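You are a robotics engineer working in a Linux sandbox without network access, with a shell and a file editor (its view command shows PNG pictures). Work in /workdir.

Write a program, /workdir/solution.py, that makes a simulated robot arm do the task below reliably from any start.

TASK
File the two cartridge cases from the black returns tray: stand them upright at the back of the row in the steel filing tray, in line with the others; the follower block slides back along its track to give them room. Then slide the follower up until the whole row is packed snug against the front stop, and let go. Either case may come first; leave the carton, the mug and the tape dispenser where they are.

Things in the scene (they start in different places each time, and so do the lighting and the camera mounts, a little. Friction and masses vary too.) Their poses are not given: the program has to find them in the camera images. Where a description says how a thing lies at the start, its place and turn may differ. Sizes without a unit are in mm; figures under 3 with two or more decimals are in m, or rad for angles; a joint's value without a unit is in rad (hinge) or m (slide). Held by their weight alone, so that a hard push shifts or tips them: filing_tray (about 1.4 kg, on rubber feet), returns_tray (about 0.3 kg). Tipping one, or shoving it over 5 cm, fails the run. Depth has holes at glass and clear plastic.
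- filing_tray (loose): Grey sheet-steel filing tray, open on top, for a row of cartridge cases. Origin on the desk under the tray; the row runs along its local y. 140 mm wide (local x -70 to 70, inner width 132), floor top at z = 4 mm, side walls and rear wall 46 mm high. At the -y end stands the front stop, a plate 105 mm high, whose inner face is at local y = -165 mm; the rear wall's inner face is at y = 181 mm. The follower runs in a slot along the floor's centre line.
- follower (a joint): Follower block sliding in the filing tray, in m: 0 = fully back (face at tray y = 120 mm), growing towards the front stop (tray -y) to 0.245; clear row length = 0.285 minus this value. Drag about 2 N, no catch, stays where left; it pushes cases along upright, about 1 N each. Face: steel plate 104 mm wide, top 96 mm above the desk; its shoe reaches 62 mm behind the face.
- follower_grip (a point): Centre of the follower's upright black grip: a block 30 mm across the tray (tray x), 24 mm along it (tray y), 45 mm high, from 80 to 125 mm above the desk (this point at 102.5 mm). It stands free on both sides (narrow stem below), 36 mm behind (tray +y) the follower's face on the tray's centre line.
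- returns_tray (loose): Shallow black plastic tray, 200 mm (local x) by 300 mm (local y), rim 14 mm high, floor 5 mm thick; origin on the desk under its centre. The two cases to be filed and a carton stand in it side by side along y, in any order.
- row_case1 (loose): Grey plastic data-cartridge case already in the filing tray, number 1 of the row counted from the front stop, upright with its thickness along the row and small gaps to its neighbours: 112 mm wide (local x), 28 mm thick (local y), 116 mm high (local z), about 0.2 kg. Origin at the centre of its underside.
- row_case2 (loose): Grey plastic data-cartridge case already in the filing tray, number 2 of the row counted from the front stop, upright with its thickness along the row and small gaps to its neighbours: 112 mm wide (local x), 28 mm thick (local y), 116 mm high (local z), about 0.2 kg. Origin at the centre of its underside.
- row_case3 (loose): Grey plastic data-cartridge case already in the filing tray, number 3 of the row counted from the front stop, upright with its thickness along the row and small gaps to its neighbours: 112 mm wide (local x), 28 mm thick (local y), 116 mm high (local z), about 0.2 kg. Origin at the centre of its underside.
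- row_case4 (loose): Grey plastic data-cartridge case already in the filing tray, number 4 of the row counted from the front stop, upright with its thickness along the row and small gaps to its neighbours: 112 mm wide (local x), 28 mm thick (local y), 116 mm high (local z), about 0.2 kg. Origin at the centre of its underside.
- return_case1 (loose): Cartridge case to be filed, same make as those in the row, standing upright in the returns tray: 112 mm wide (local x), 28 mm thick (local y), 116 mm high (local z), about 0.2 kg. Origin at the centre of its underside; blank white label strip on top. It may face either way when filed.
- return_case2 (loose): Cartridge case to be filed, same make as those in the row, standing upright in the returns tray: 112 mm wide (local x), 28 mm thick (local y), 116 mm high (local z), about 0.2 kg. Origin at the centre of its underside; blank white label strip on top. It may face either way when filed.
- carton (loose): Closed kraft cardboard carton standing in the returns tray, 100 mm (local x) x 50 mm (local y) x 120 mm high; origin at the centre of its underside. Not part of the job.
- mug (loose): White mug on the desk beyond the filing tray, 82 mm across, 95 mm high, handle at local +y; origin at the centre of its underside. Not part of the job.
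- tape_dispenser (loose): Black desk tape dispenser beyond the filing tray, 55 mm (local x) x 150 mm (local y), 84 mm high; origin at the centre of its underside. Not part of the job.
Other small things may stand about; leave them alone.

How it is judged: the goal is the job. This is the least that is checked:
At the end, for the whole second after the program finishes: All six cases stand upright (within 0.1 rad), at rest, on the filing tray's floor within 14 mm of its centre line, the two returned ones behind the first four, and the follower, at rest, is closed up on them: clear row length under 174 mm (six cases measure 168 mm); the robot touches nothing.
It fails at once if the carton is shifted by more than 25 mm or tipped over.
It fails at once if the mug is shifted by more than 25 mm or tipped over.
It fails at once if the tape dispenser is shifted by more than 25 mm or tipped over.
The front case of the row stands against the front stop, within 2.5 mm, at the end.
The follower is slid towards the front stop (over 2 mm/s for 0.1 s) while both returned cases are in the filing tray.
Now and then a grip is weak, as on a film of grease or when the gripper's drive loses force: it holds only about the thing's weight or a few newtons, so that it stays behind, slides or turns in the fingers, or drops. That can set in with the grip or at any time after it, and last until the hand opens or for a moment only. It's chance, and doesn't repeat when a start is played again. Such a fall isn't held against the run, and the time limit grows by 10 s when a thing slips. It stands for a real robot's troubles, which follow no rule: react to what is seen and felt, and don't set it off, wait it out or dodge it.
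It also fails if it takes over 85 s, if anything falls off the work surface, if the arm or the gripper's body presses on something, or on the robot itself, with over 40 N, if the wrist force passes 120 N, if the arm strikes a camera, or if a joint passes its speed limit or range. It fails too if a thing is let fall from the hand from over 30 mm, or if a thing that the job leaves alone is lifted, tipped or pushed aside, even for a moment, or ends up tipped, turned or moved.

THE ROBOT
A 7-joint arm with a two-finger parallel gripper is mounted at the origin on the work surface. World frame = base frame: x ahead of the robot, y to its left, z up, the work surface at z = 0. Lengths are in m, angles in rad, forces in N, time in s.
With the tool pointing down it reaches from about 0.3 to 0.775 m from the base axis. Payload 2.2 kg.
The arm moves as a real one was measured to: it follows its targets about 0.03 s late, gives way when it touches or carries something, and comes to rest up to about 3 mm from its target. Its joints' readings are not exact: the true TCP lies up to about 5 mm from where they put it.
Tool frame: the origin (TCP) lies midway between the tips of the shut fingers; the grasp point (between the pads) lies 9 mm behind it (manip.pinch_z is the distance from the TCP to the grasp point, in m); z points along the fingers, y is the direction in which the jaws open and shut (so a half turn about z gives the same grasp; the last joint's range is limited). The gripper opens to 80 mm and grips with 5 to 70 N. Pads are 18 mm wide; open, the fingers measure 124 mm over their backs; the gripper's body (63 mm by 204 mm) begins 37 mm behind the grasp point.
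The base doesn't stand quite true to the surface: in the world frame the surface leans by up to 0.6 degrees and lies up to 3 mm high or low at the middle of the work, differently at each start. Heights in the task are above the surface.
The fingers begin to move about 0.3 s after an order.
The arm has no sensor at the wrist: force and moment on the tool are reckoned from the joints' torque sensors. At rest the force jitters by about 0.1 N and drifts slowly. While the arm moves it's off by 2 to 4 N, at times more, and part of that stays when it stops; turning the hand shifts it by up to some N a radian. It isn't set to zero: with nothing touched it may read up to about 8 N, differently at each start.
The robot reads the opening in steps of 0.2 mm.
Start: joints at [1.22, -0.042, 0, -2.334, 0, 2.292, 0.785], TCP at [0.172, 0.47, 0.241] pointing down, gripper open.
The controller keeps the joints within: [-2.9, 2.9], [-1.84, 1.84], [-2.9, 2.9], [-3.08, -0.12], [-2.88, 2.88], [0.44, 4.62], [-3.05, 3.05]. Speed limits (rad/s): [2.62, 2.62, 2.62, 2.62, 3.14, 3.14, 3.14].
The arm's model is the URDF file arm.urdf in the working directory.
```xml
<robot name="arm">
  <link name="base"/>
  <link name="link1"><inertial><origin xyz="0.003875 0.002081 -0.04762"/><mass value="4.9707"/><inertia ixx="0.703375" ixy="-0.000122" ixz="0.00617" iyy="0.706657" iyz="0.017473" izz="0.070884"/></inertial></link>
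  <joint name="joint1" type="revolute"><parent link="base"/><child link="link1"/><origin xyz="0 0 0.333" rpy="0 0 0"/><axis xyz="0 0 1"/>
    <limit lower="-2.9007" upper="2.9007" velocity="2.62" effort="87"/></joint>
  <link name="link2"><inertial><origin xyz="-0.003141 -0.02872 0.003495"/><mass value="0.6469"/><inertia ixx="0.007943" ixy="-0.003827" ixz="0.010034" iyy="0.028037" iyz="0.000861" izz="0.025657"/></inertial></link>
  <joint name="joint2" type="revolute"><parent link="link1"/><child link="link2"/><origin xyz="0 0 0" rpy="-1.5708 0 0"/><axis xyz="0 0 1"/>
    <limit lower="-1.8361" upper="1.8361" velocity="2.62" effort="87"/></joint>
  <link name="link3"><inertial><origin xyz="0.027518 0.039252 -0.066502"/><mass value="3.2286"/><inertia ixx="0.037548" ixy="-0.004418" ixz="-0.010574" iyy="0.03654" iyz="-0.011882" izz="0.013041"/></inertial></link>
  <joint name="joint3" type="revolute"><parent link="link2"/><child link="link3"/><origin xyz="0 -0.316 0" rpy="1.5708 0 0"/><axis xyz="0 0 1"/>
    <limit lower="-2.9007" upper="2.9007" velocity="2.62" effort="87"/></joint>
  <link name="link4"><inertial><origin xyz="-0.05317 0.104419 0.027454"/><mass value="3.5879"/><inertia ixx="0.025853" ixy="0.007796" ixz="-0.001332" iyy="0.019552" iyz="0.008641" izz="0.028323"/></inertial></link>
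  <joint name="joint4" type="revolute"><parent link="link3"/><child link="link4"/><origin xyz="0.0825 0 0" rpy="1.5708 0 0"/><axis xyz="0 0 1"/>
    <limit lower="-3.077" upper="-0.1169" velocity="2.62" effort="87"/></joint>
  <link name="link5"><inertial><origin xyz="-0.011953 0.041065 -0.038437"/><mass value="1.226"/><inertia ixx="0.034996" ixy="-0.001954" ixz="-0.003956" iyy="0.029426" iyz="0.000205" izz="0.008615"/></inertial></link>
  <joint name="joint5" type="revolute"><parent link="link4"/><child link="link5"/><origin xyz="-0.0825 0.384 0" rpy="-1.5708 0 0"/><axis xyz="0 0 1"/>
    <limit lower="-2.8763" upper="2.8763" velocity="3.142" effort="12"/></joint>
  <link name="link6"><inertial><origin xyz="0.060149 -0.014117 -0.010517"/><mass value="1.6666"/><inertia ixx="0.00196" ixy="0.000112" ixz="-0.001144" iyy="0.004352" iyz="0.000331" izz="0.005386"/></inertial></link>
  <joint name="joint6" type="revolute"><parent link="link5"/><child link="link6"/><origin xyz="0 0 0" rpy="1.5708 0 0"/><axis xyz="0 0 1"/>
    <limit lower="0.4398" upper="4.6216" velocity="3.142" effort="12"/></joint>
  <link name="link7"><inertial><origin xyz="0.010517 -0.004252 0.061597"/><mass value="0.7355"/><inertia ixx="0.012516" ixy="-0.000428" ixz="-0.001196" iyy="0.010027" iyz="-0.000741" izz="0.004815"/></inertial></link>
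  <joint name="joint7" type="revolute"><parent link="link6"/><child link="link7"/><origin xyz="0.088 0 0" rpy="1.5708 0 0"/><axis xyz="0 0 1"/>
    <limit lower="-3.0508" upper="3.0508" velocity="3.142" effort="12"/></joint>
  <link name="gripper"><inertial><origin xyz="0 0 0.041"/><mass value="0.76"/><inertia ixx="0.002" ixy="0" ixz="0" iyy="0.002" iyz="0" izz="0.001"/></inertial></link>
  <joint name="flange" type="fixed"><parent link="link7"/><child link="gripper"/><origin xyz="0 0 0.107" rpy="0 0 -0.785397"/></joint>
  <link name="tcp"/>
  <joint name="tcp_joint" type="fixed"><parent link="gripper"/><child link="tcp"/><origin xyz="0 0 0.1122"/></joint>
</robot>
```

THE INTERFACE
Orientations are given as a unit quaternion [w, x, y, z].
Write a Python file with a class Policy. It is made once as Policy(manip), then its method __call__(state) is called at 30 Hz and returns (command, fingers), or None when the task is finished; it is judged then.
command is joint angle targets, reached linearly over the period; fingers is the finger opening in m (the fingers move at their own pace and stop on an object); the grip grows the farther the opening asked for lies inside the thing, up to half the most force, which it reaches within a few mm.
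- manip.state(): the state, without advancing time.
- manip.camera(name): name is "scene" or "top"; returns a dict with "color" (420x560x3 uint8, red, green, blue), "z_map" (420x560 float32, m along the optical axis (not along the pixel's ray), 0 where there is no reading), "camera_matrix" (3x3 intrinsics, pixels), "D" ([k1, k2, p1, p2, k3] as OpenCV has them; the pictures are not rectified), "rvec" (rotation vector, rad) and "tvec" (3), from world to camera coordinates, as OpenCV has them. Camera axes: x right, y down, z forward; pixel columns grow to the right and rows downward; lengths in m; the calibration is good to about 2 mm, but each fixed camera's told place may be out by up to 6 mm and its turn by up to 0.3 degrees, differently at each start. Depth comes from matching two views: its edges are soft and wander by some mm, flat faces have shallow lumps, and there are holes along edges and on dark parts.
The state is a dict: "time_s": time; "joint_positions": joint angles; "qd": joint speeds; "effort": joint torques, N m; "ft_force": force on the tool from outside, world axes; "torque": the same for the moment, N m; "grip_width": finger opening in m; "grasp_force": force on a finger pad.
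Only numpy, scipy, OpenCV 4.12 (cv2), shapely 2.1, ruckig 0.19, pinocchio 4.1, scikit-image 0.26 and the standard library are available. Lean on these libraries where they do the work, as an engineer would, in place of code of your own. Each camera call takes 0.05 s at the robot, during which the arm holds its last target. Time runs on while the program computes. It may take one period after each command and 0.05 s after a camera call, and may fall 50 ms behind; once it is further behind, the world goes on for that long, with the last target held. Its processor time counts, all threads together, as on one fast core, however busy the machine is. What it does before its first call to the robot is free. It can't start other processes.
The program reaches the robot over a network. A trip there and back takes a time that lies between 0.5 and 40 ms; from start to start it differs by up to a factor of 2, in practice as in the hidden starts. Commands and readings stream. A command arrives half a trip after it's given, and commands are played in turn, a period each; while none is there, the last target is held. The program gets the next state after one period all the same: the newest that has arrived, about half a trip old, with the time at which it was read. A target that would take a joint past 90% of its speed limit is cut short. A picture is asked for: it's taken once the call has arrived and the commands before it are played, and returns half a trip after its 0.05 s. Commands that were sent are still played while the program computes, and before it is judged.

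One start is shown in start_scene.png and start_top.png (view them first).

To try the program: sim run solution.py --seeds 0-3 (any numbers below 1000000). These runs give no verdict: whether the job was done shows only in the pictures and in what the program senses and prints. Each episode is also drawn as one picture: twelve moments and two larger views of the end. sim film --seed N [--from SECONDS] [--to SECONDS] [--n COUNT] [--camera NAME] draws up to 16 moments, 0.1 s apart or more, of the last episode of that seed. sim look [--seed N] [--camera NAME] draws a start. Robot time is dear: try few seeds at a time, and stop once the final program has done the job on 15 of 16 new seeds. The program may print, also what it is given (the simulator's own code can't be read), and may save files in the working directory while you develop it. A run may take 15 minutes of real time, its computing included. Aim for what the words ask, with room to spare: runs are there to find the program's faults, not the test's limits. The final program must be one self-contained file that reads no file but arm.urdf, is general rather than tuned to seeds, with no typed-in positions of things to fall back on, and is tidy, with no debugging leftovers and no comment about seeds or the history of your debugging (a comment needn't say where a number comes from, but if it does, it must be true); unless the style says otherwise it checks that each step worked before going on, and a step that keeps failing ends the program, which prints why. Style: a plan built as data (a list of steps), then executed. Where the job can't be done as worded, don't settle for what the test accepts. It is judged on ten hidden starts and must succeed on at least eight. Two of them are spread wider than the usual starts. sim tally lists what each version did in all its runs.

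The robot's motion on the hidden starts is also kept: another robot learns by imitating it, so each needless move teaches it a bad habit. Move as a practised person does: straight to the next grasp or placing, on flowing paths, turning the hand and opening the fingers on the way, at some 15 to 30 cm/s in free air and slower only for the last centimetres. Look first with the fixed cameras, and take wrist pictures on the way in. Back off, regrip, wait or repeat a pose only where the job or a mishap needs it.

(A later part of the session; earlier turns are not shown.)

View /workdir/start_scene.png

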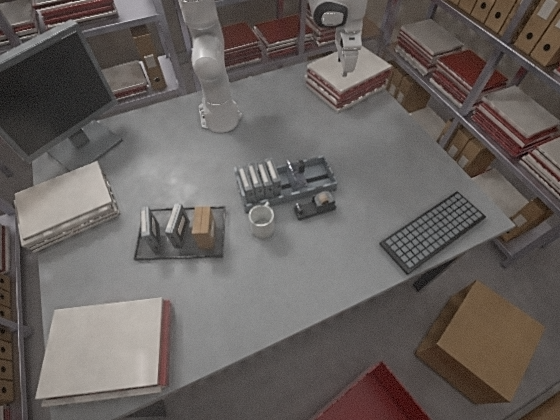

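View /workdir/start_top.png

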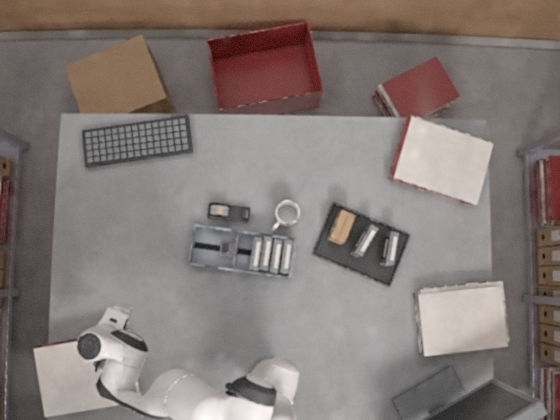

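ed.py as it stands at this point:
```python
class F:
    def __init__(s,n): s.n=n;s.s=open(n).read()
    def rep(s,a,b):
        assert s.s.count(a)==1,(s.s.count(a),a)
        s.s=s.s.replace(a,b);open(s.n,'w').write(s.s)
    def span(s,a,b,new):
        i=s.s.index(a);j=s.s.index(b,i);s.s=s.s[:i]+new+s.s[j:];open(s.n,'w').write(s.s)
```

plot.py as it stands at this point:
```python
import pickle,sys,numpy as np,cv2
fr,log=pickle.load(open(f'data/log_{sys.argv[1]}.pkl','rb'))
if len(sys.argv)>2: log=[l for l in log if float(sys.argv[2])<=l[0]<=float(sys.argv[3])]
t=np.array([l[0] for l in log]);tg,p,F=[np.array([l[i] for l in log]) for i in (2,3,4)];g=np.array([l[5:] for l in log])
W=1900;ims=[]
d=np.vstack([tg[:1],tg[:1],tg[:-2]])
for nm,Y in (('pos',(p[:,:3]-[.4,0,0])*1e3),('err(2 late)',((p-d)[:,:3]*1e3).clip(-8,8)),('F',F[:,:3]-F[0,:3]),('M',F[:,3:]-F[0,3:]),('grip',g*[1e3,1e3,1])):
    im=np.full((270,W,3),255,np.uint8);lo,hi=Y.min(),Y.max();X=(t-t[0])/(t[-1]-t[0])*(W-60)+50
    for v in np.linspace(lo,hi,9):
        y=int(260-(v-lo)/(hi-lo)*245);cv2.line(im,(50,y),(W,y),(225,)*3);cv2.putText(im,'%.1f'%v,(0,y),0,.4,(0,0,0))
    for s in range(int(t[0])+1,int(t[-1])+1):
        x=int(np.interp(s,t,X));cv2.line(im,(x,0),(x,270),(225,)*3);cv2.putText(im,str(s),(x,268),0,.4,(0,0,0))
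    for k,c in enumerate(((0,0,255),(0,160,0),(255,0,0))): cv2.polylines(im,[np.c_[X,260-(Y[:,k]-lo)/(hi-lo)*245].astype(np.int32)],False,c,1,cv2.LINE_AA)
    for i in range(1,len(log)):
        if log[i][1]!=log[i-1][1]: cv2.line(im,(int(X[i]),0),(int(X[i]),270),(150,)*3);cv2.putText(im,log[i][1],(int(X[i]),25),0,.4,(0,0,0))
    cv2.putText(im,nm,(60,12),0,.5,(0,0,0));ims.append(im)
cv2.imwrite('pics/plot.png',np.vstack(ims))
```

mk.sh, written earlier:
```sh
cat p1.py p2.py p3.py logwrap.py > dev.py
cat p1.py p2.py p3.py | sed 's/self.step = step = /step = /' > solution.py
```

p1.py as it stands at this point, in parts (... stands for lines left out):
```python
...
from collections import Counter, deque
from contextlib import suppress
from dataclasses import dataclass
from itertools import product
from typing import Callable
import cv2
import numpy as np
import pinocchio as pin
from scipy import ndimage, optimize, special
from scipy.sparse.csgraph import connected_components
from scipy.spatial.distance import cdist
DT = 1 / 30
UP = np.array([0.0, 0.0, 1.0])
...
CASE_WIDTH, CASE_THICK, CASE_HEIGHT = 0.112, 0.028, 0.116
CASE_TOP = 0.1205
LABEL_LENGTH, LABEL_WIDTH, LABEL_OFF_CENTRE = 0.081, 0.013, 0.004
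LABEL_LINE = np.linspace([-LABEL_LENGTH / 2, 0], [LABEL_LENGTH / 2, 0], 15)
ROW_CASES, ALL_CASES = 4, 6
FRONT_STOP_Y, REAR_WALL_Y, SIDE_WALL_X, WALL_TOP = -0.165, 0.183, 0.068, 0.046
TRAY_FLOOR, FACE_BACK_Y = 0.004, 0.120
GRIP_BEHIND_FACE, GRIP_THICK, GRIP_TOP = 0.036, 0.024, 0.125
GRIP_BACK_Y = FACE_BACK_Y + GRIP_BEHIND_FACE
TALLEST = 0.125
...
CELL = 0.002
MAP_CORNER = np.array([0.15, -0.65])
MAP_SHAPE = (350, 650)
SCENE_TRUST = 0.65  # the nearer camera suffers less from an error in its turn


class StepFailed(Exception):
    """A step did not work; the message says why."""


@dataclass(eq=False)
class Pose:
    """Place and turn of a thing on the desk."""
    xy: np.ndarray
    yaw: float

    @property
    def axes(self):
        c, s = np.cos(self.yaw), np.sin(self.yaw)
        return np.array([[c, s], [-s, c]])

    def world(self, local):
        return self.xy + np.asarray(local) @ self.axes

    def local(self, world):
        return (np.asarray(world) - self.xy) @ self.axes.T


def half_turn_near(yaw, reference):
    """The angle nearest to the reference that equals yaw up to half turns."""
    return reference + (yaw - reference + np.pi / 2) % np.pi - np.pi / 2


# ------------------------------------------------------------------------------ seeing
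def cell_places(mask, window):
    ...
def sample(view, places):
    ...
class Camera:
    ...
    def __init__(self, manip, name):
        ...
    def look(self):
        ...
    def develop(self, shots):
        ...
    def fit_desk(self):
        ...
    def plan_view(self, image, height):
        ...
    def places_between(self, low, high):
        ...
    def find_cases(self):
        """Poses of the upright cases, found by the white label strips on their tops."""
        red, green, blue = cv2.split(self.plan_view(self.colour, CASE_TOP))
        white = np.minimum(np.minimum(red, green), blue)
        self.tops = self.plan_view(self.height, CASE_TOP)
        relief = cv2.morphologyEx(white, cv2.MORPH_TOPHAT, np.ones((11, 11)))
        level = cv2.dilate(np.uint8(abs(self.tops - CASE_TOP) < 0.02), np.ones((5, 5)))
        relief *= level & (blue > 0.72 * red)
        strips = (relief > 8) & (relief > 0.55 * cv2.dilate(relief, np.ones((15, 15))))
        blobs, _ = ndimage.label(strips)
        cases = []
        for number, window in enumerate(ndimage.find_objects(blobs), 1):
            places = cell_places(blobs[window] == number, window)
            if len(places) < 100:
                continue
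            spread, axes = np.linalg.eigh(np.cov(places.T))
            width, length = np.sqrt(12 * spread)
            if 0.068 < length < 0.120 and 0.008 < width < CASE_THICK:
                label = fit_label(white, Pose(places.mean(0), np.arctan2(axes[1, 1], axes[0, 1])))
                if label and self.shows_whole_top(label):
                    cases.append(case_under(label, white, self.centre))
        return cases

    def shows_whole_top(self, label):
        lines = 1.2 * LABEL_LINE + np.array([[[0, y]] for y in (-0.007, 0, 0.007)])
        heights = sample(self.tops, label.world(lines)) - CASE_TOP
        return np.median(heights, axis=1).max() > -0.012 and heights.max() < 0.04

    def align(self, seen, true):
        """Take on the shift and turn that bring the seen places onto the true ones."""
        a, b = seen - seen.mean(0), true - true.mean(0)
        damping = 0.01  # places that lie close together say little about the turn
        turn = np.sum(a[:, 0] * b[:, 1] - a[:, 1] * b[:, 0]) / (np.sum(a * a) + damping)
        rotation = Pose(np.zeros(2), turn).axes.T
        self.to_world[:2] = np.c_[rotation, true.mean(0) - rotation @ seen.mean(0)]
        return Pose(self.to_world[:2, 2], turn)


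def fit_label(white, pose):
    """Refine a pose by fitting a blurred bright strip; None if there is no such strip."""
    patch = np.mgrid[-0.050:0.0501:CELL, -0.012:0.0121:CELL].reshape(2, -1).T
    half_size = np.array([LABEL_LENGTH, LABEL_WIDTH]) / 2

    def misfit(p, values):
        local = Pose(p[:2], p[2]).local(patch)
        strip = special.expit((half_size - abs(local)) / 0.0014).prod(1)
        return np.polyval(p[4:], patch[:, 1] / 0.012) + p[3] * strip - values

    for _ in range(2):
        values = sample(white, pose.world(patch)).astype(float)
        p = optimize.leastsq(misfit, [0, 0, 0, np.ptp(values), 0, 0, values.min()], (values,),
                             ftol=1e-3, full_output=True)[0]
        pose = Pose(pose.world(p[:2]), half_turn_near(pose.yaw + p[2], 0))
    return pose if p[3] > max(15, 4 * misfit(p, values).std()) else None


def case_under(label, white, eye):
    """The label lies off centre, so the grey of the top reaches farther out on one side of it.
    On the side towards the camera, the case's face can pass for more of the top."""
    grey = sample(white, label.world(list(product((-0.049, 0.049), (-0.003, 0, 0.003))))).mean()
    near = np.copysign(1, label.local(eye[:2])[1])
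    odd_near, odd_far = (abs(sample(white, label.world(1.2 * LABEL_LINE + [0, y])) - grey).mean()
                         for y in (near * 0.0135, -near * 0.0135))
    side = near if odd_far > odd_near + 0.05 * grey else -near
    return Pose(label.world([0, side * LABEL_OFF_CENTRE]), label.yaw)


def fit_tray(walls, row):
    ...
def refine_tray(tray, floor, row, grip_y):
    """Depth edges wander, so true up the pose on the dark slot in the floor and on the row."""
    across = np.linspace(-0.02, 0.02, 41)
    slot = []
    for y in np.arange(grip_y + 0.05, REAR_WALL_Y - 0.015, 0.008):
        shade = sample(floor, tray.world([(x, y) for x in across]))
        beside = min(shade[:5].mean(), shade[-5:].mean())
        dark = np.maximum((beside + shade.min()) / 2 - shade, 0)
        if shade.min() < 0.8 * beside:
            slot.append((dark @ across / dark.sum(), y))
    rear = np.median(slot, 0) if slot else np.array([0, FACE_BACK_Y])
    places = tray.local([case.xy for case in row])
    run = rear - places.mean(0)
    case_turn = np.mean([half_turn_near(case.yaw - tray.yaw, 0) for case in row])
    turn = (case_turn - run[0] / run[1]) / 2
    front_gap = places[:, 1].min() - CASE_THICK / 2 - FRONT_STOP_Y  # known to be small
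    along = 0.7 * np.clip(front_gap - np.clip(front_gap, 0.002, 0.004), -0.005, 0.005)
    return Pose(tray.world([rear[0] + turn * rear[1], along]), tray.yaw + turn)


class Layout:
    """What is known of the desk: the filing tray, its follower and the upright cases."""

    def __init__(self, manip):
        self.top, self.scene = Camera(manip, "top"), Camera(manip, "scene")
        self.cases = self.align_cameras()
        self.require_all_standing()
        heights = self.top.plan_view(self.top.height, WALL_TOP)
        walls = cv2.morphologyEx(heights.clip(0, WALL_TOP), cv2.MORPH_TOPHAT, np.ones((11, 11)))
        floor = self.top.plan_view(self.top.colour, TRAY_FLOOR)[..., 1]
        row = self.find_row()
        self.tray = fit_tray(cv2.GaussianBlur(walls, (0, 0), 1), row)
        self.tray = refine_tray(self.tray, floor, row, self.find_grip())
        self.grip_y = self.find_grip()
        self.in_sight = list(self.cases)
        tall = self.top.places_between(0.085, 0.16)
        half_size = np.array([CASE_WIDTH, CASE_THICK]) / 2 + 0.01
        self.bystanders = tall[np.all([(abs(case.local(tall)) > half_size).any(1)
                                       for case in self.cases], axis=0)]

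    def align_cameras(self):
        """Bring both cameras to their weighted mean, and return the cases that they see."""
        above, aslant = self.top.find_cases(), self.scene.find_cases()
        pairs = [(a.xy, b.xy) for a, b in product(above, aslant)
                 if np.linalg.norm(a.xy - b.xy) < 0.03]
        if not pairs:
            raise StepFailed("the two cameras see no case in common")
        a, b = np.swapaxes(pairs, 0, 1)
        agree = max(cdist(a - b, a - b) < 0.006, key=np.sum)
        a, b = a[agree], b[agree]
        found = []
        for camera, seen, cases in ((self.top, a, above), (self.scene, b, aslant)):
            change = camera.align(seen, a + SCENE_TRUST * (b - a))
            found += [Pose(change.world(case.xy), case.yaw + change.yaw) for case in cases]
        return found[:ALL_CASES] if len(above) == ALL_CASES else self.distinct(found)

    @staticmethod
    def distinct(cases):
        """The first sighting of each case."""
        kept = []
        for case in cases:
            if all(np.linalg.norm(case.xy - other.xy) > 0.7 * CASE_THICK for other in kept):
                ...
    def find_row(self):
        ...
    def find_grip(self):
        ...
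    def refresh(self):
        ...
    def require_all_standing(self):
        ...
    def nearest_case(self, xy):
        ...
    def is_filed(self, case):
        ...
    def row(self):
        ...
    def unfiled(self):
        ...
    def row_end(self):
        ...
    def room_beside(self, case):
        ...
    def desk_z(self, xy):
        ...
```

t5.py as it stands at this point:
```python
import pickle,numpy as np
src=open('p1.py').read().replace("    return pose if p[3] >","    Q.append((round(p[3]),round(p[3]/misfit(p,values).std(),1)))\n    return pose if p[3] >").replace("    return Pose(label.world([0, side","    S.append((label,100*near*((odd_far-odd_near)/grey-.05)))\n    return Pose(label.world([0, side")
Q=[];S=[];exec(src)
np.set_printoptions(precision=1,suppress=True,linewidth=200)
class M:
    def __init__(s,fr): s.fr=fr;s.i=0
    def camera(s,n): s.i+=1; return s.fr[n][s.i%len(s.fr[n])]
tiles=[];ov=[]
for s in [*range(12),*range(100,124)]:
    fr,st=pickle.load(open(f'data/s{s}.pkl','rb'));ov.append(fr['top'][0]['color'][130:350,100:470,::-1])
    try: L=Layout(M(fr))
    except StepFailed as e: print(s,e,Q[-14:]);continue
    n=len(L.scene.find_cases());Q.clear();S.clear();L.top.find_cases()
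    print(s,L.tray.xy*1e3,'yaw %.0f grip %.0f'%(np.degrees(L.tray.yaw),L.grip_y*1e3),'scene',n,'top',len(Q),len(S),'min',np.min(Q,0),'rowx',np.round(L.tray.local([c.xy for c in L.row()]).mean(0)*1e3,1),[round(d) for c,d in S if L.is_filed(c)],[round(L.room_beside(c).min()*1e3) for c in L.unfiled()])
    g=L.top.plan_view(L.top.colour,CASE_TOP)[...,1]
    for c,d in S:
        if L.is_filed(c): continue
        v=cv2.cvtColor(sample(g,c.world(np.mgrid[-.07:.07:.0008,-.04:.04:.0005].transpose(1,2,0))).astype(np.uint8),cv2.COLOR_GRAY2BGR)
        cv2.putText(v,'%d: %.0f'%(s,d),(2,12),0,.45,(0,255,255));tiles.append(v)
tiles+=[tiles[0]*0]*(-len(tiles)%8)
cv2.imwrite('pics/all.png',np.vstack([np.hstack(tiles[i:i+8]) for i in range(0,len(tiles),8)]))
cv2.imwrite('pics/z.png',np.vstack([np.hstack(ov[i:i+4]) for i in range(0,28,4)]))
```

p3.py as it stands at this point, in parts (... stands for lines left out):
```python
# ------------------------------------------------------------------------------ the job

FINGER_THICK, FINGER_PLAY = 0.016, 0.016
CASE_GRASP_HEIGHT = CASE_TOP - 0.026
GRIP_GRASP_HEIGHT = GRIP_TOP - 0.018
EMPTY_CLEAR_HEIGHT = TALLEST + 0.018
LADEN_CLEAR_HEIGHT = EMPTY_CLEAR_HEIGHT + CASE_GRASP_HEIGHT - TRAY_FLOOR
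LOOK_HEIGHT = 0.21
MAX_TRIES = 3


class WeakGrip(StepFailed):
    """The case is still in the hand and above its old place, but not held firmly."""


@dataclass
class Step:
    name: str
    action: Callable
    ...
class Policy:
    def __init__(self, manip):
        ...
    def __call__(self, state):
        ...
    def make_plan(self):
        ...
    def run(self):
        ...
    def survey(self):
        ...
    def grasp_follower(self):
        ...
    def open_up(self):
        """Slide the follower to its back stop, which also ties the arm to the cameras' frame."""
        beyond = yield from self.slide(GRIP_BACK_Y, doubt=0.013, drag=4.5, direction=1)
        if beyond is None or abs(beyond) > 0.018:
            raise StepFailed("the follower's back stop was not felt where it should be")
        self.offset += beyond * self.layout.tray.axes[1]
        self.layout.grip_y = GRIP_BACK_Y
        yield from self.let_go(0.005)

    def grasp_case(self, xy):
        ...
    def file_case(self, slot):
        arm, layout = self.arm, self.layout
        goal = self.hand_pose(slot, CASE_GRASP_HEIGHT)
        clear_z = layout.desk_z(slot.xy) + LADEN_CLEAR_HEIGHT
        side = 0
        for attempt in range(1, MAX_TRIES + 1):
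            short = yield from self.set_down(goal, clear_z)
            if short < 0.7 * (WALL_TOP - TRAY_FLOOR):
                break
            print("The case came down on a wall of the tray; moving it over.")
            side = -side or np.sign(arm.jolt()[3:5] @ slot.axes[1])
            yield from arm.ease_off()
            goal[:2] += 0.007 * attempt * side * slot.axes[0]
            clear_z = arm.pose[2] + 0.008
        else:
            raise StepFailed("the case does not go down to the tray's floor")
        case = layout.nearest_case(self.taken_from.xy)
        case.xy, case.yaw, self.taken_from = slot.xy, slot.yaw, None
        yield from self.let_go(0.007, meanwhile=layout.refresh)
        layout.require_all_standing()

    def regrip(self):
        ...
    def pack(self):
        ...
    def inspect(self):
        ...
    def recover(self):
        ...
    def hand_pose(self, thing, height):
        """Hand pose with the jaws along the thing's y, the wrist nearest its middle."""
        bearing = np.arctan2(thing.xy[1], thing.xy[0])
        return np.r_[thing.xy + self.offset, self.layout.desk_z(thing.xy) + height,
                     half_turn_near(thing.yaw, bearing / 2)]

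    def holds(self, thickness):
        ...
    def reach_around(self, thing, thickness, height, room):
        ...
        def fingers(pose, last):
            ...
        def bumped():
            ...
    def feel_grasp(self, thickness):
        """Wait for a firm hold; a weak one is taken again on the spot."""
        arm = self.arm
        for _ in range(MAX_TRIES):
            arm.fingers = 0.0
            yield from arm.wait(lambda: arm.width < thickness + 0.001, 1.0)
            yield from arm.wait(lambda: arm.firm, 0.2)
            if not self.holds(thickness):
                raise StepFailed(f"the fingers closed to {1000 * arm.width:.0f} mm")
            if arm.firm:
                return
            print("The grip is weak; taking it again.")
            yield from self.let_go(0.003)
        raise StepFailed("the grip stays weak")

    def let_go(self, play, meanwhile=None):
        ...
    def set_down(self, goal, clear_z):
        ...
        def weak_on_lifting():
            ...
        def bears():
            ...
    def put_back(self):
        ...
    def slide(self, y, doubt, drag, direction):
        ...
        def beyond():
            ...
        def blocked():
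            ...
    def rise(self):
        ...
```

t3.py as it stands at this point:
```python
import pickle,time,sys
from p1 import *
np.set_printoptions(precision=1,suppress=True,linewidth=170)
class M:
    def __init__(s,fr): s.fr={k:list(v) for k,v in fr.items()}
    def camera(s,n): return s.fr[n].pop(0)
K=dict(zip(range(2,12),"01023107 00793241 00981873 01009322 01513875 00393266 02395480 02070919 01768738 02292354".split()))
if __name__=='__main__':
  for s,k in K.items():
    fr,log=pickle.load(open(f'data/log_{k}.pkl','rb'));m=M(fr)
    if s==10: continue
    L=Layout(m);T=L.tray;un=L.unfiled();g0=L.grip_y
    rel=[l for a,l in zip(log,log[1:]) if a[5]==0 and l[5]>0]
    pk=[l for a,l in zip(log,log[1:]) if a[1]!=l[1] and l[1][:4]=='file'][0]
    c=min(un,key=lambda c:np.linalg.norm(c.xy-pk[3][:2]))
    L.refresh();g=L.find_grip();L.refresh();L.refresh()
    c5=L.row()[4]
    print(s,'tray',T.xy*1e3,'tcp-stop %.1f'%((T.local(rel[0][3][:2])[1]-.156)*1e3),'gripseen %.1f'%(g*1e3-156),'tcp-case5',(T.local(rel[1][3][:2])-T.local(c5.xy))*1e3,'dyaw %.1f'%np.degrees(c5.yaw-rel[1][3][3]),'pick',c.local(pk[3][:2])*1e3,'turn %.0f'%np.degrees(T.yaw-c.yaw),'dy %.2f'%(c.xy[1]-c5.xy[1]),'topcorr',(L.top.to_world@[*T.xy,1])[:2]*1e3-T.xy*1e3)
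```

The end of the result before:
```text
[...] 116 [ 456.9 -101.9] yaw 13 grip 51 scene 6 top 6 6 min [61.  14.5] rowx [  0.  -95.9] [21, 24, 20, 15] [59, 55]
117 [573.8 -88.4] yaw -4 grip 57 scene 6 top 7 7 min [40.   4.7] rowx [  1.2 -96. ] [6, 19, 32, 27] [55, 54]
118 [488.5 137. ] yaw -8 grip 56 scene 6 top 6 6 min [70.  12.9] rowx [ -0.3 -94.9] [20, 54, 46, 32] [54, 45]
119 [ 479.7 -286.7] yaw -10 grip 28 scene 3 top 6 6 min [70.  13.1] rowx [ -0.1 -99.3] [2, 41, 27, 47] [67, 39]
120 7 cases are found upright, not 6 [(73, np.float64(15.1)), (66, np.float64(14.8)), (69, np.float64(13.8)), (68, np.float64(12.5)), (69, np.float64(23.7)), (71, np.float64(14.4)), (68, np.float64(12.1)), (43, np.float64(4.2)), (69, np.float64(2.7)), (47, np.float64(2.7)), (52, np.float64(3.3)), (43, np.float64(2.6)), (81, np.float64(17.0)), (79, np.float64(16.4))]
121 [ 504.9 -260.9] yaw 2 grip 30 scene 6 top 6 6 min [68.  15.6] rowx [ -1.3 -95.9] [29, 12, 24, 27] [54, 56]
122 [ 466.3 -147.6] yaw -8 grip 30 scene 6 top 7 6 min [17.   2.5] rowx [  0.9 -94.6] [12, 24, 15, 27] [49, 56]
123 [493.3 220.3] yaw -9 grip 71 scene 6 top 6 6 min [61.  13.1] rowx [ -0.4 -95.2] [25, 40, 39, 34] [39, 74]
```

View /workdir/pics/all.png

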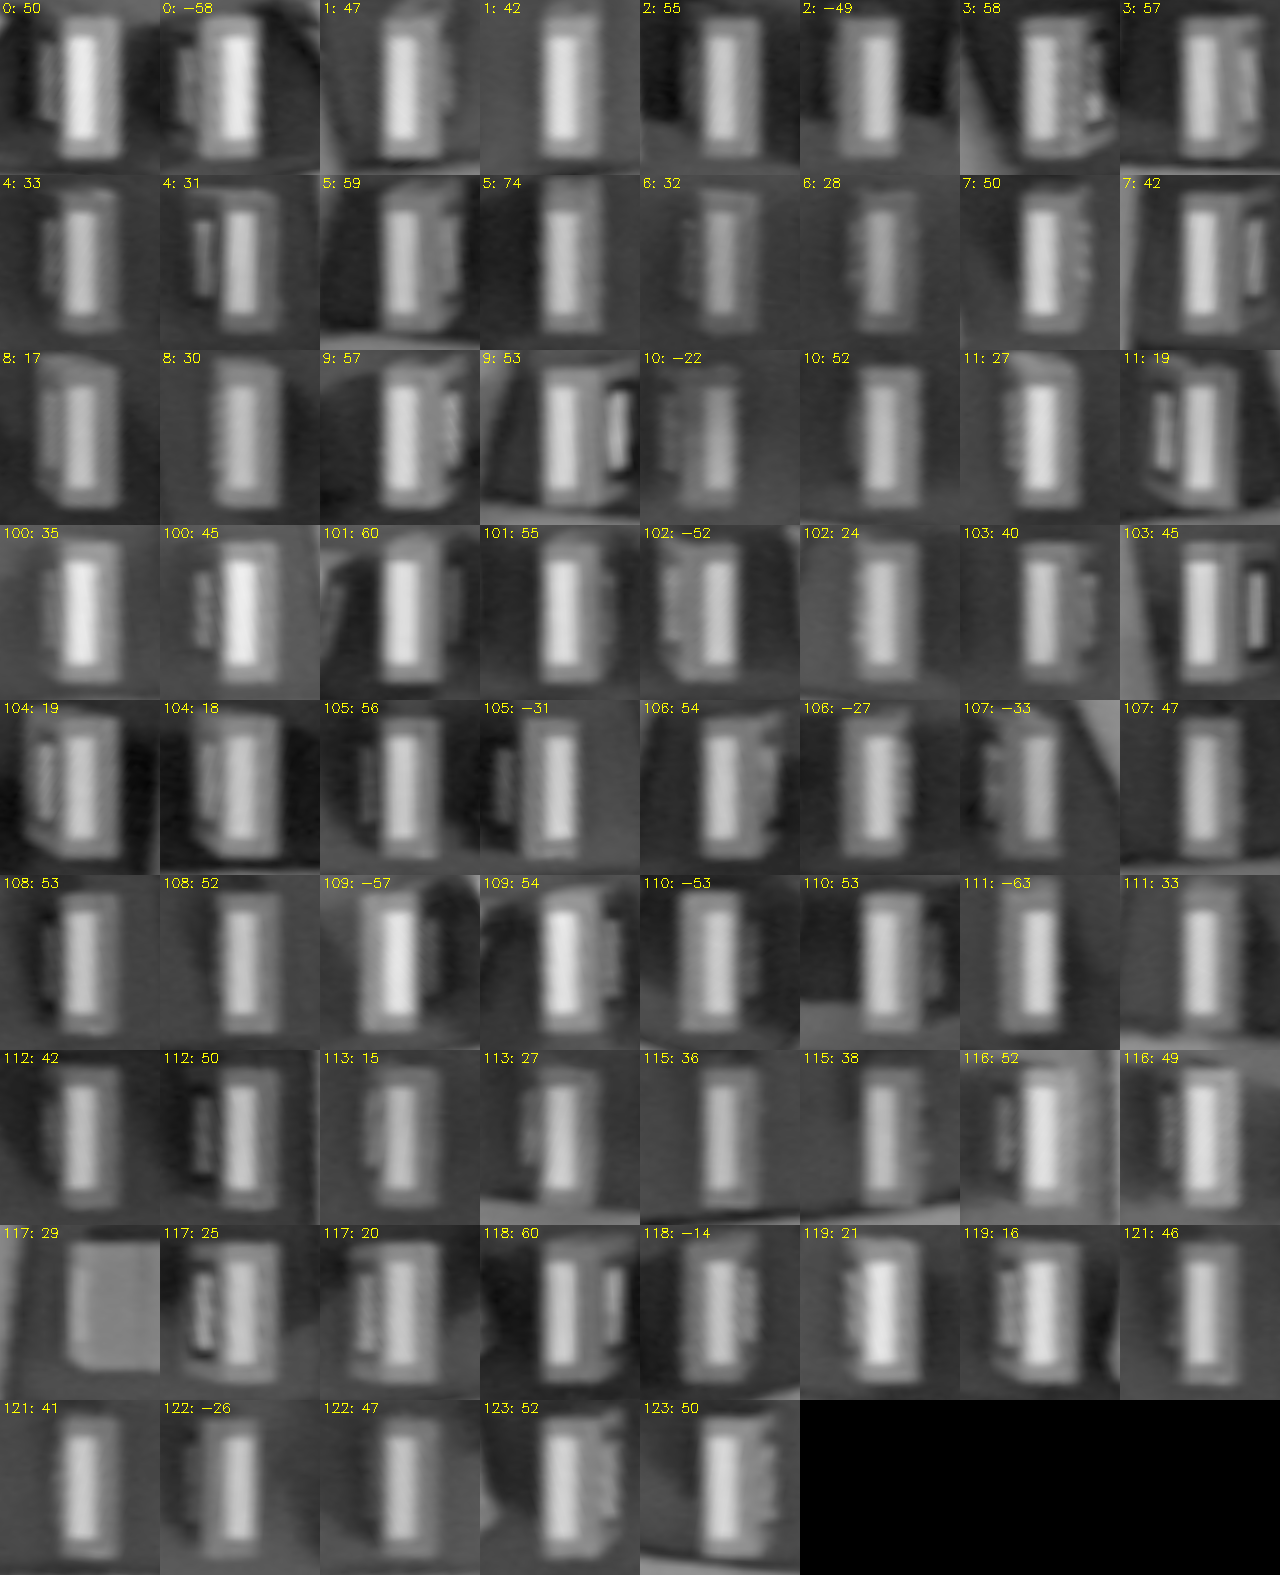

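```bash
cd /workdir; python3 - <<'E'
from ed import F
f=F('p1.py')
f.rep('''def half_turn_near''','''@dataclass(eq=False)
class Case(Pose):
    label: np.ndarray  # where its label was seen
    clarity: float     # the label's contrast over the misfit of its model


def half_turn_near''')
f.span("                label = fit_label","    def shows_whole",'''                guess = Pose(places.mean(0), np.arctan2(axes[1, 1], axes[0, 1]))
                label, clarity = fit_label(white, guess)
                if clarity > 5.5 and self.shows_whole_top(label):
                    middle = case_middle(label, white, self.centre)
                    cases.append(Case(middle, label.yaw, label.xy, clarity))
        return sorted(cases, key=lambda case: -case.clarity)[:ALL_CASES]

''')
f.rep("def case_under","def case_middle")
f.rep("    return Pose(label.world([0, side * LABEL_OFF_CENTRE]), label.yaw)","    return label.world([0, side * LABEL_OFF_CENTRE])")
f.rep("strip; None if there is no such strip.","strip; also returns how clear the strip is.")
f.span("    return pose if p[3]","\n\n\ndef case_middle","    return pose, p[3] / max(misfit(p, values).std(), 2)")
f.span("    front_gap = places","    return Pose(tray.world([rear",'''    # The front case stands a few mm from the stop. The stop's edge hides which way it faces.
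    front = min(row, key=lambda case: tray.local(case.xy)[1])
    front.xy = front.label + np.median([c.xy - c.label for c in row if c is not front], axis=0)
    front_gap = tray.local(front.xy)[1] - CASE_THICK / 2 - FRONT_STOP_Y
    along = 0.85 * np.clip(front_gap - np.clip(front_gap, 0.003, 0.005), -0.009, 0.009)
''')
f.rep('''            raise StepFailed("the two cameras see no case in common")
''','''            return max(above, aslant, key=len)
''')
f=F('p3.py')
f.rep("LOOK_HEIGHT = 0.21\n",'''LOOK_HEIGHT = 0.21
# The joints' readings put places this far round the base axis from where they are (measured
# by comparing the hand's place with where the cameras then saw the case that it set down).
ARM_FRAME = Pose(np.zeros(2), 0.009)
CASE_FOOT_LEVER = 0.2  # from the flange, about which moments are read, down to a held case's foot
''')
f.rep('''np.r_[thing.xy + self.offset, self.layout.desk_z(thing.xy) + height,''','''np.r_[ARM_FRAME.world(thing.xy) + self.offset, self.layout.desk_z(thing.xy) + height,''')
f.span("        side = 0\n","        else:\n            raise StepFailed(\"the case does",'''        for _ in range(MAX_TRIES):
            short = yield from self.set_down(goal, clear_z)
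            if short < 0.65 * (WALL_TOP - TRAY_FLOOR):
                break
            print("The case came down on a wall of the tray; moving it over.")
            force, moment = arm.jolt().reshape(2, 3)[:, :2]
            away = np.sign(moment @ slot.axes[1] + CASE_FOOT_LEVER * force @ slot.axes[0])
            yield from arm.ease_off()
            goal[:2] += 0.011 * away * slot.axes[0]
            clear_z = arm.pose[2] + 0.012
''')
f.rep("doubt=0.013","doubt=0.014")
f=F('t5.py')
f.span("src=open","np.set_print","from p1 import *\n")
f.span("    except StepF","cv2.imwrite('pics/z",'''    except StepFailed as e: print(s,e);continue
    print(s,len(L.scene.find_cases()),len(L.top.find_cases()),round(min(c.clarity for c in L.cases)),L.tray.local([c.xy for c in L.row()]).mean(0)*1e3,end=' | ')
''')
E
python3 t5.py; sh mk.sh
cat dev.py - > inj.py <<'E'
_Q=Policy
class Policy(_Q):
    n=0;g=0
    def file_case(s,slot):
        s.n+=1
        d={1:.013,2:-.013}.get(s.n,0)
        yield from _Q.file_case(s,Pose(slot.world([d,0]),slot.yaw))
    def grasp_follower(s):
        s.g+=1
        if s.g==1: s.offset+=[0,-.009]
        yield from _Q.grasp_follower(s)
E
sim run inj.py --seeds 3; sim run dev.py --seeds 10; python3 plot.py 00793241
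```

View /workdir/pics/plot.png

```text
seed 3: stopped at 0.32 s: the program stopped with an error, or used up its computing time (0.32 s)
  peaks (forces smoothed over 0.04 s; joint_speed as a share of its limit): {'wrist_N': 0.03, 'joint_speed': 0.0}
  printed:
    Traceback (most recent call last):
      File "/workdir/inj.py", line 859, in __call__
        r=_P.__call__(s,st)
      File "/workdir/inj.py", line 564, in __call__
        return next(self.commands, None)
      File "/workdir/inj.py", line 588, in run
        self.layout = self.survey()
                      ~~~~~~~~~~~^^
      File "/workdir/inj.py", line 612, in survey
        return Layout(self.manip)
      File "/workdir/inj.py", line 277, in __init__
        self.tray = refine_tray(self.tray, floor, row, self.find_grip())
                    ~~~~~~~~~~~^^^^^^^^^^^^^^^^^^^^^^^^^^^^^^^^^^^^^^^^^
      File "/workdir/inj.py", line 259, in refine_tray
        front.xy = front.label + np.median([c.xy - c.label for c in row if c is not front], axis=0)
                   ^^^^^^^^^^^
    AttributeError: 'Pose' object has no attribute 'label'
1 run
seed 10: stopped at 0.32 s: the program stopped with an error, or used up its computing time (0.32 s)
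  peaks (forces smoothed over 0.04 s; joint_speed as a share of its limit): {'wrist_N': 0.02, 'joint_speed': 0.0}
  printed:
    Traceback (most recent call last):
      File "/workdir/dev.py", line 859, in __call__
        r=_P.__call__(s,st)
      File "/workdir/dev.py", line 564, in __call__
        return next(self.commands, None)
      File "/workdir/dev.py", line 588, in run
        self.layout = self.survey()
                      ~~~~~~~~~~~^^
      File "/workdir/dev.py", line 612, in survey
        return Layout(self.manip)
      File "/workdir/dev.py", line 277, in __init__
        self.tray = refine_tray(self.tray, floor, row, self.find_grip())
                    ~~~~~~~~~~~^^^^^^^^^^^^^^^^^^^^^^^^^^^^^^^^^^^^^^^^^
      File "/workdir/dev.py", line 259, in refine_tray
        front.xy = front.label + np.median([c.xy - c.label for c in row if c is not front], axis=0)
                   ^^^^^^^^^^^
    AttributeError: 'Pose' object has no attribute 'label'
1 run
Traceback (most recent call last):
  File "/workdir/t5.py", line 10, in <module>
    try: L=Layout(M(fr))
           ~~~~~~^^^^^^^
  File "/workdir/p1.py", line 277, in __init__
    self.tray = refine_tray(self.tray, floor, row, self.find_grip())
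                ~~~~~~~~~~~^^^^^^^^^^^^^^^^^^^^^^^^^^^^^^^^^^^^^^^^^
  File "/workdir/p1.py", line 259, in refine_tray
    front.xy = front.label + np.median([c.xy - c.label for c in row if c is not front], axis=0)
               ^^^^^^^^^^^
AttributeError: 'Pose' object has no attribute 'label'
```

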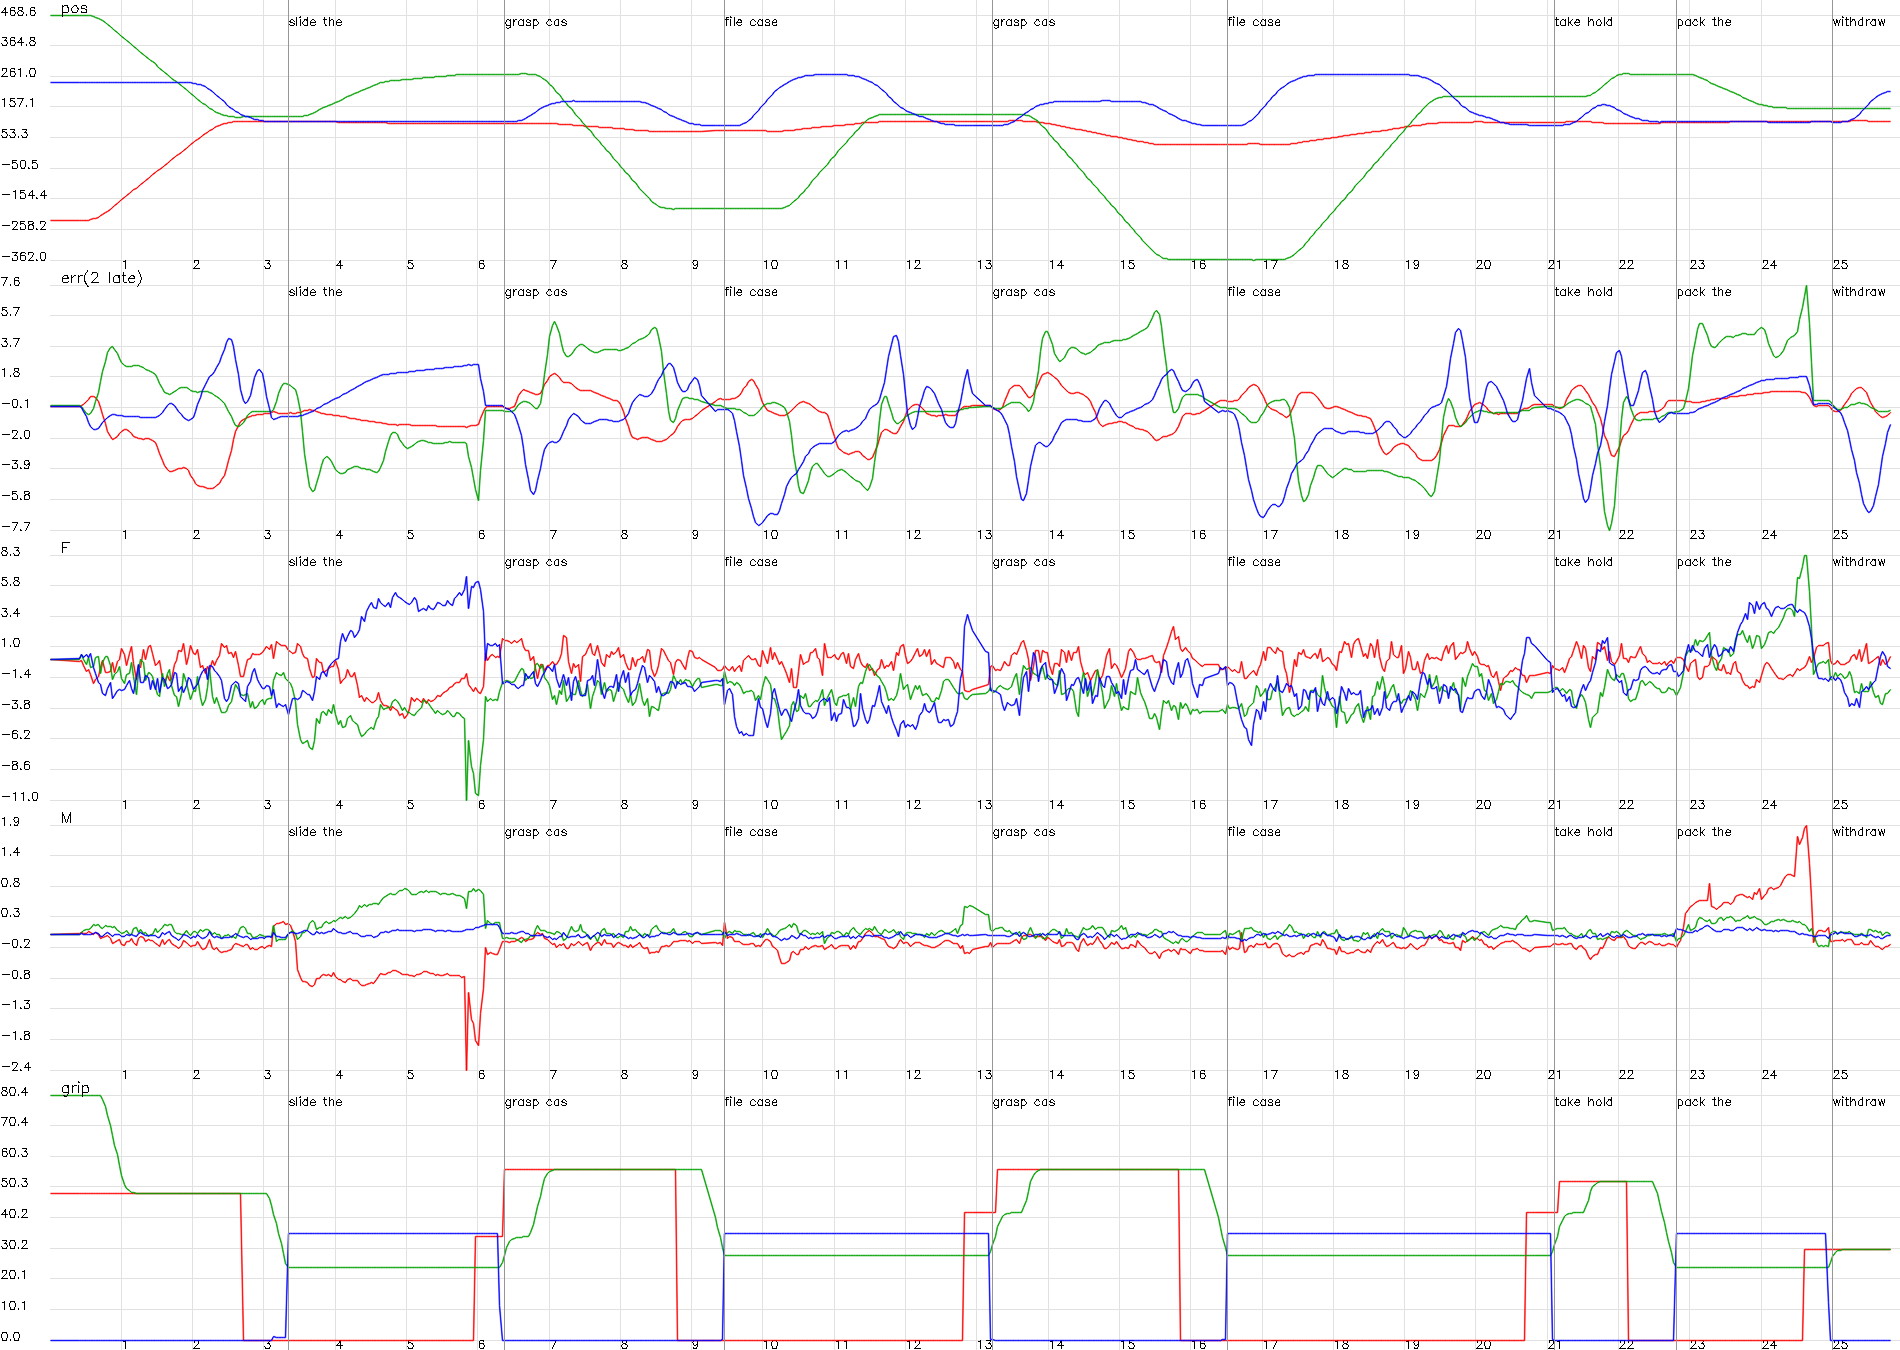

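```bash
cd /workdir; python3 - <<'E'
from ed import F
f=F('p1.py')
f.rep("        return Pose(self.to_world[:2, 2], turn)\n","")
f.span("        found = []\n        for camera, seen","    @staticmethod",'''        mean = a + SCENE_TRUST * (b - a)
        self.top.align(a, mean)
        self.scene.align(b, mean)
        return self.distinct(self.top.find_cases() + self.scene.find_cases())[:ALL_CASES]

''')
E
sh mk.sh; sed -n '/^_Q=Policy/,$p' inj.py > inj1.txt; cat dev.py inj1.txt > inj.py
python3 t5.py && sim run inj.py --seeds 3 && sim run dev.py --seeds 10; python3 plot.py 00793241
```

View /workdir/pics/plot.png

```text
0 4 6 12 [ -1.  -95.5] | 1 3 6 15 [ -0.3 -95.9] | 2 6 6 10 [  0.4 -95.2] | 3 5 6 13 [  0.2 -95.2] | 4 2 6 14 [  0.5 -95.5] | 5 6 6 12 [  0.8 -94.7] | 6 3 6 12 [  0.  -94.7] | 7 6 6 15 [  0.4 -96.3] | 8 6 6 13 [ -0.1 -95.5] | 9 5 6 13 [  1.5 -94.4] | 10 4 6 13 [  1.9 -95.8] | 11 2 6 15 [ -1.5 -95.2] | 100 5 6 16 [ -1.6 -96.1] | 101 6 6 12 [ -2.1 -95.6] | 102 5 6 12 [ -2.1 -96.4] | 103 3 6 15 [ -0.1 -94.4] | 104 3 6 12 [ -0.4 -94.7] | 105 6 6 13 [  0.2 -94.8] | 106 6 6 12 [ -1.1 -95.8] | 107 2 6 13 [  0.8 -95. ] | 108 6 6 15 [  0.6 -95. ] | 109 6 6 14 [ -2.2 -95.9] | 110 6 6 8 [  1.3 -95.4] | 111 4 6 15 [ -0.6 -95. ] | 112 6 6 15 [  0.8 -93.5] | 113 4 6 13 [ -0.8 -95.4] | 114 6 6 9 [ -0.6 -94.8] | 115 6 6 15 [  0.1 -94. ] | 116 6 6 14 [ -0.  -95.2] | 117 6 6 10 [  1.1 -95.5] | 118 6 6 13 [ -0.3 -94.2] | 119 3 6 13 [ -0.2 -97.8] | 120 2 6 12 [ -0.9 -95. ] | 121 6 6 16 [ -1.3 -95.2] | 122 6 6 16 [  0.9 -94.1] | 123 6 6 13 [ -0.3 -94.7] | seed 3: ran (28.55 s, 0.11 s of it while the program computed)
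  peaks (forces smoothed over 0.04 s; joint_speed as a share of its limit): {'wrist_N': 11.99, 'joint_speed': 0.24}
  printed:
    The case came down on a wall of the tray; moving it over.
    The case came down on a wall of the tray; moving it over.
    Done: both cases are filed and the row is packed.
    LOG 00793241 room 36 slide 13.2 room 48 down 39.8 down 1.7 room 47 down 38.9 down 3.1 room 50 slide 0.8
    weak [(3.4, 20)]
    x [-3.5  0.4  0.9  3.4  2.2 -5.7] y0 -149.4 pitch [20.8 27.9 35.9 27.9 27.7] seen [1, 1, 1, 1, 1, 1]
seed 3 drawn, picture: /workdir/pics/film_47_3.png
1 run
seed 10: ran (26.01 s, 0.12 s of it while the program computed)
  peaks (forces smoothed over 0.04 s; joint_speed as a share of its limit): {'wrist_N': 13.16, 'joint_speed': 0.27}
  printed:
    Done: both cases are filed and the row is packed.
    LOG 01768738 room 60 slide -3.8 room 53 down 1.4 room 51 down 1.1 room 50 slide 0.9
    weak [(4.0, 24)]
    x [ 2.9  1.2  1.4  2.  -3.  -2.4] y0 -150.8 pitch [20.8 28.1 27.8 35.9 28. ] seen [1, 1, 1, 1, 1, 1]
seed 10 drawn, picture: /workdir/pics/film_48_10.png
1 run
```

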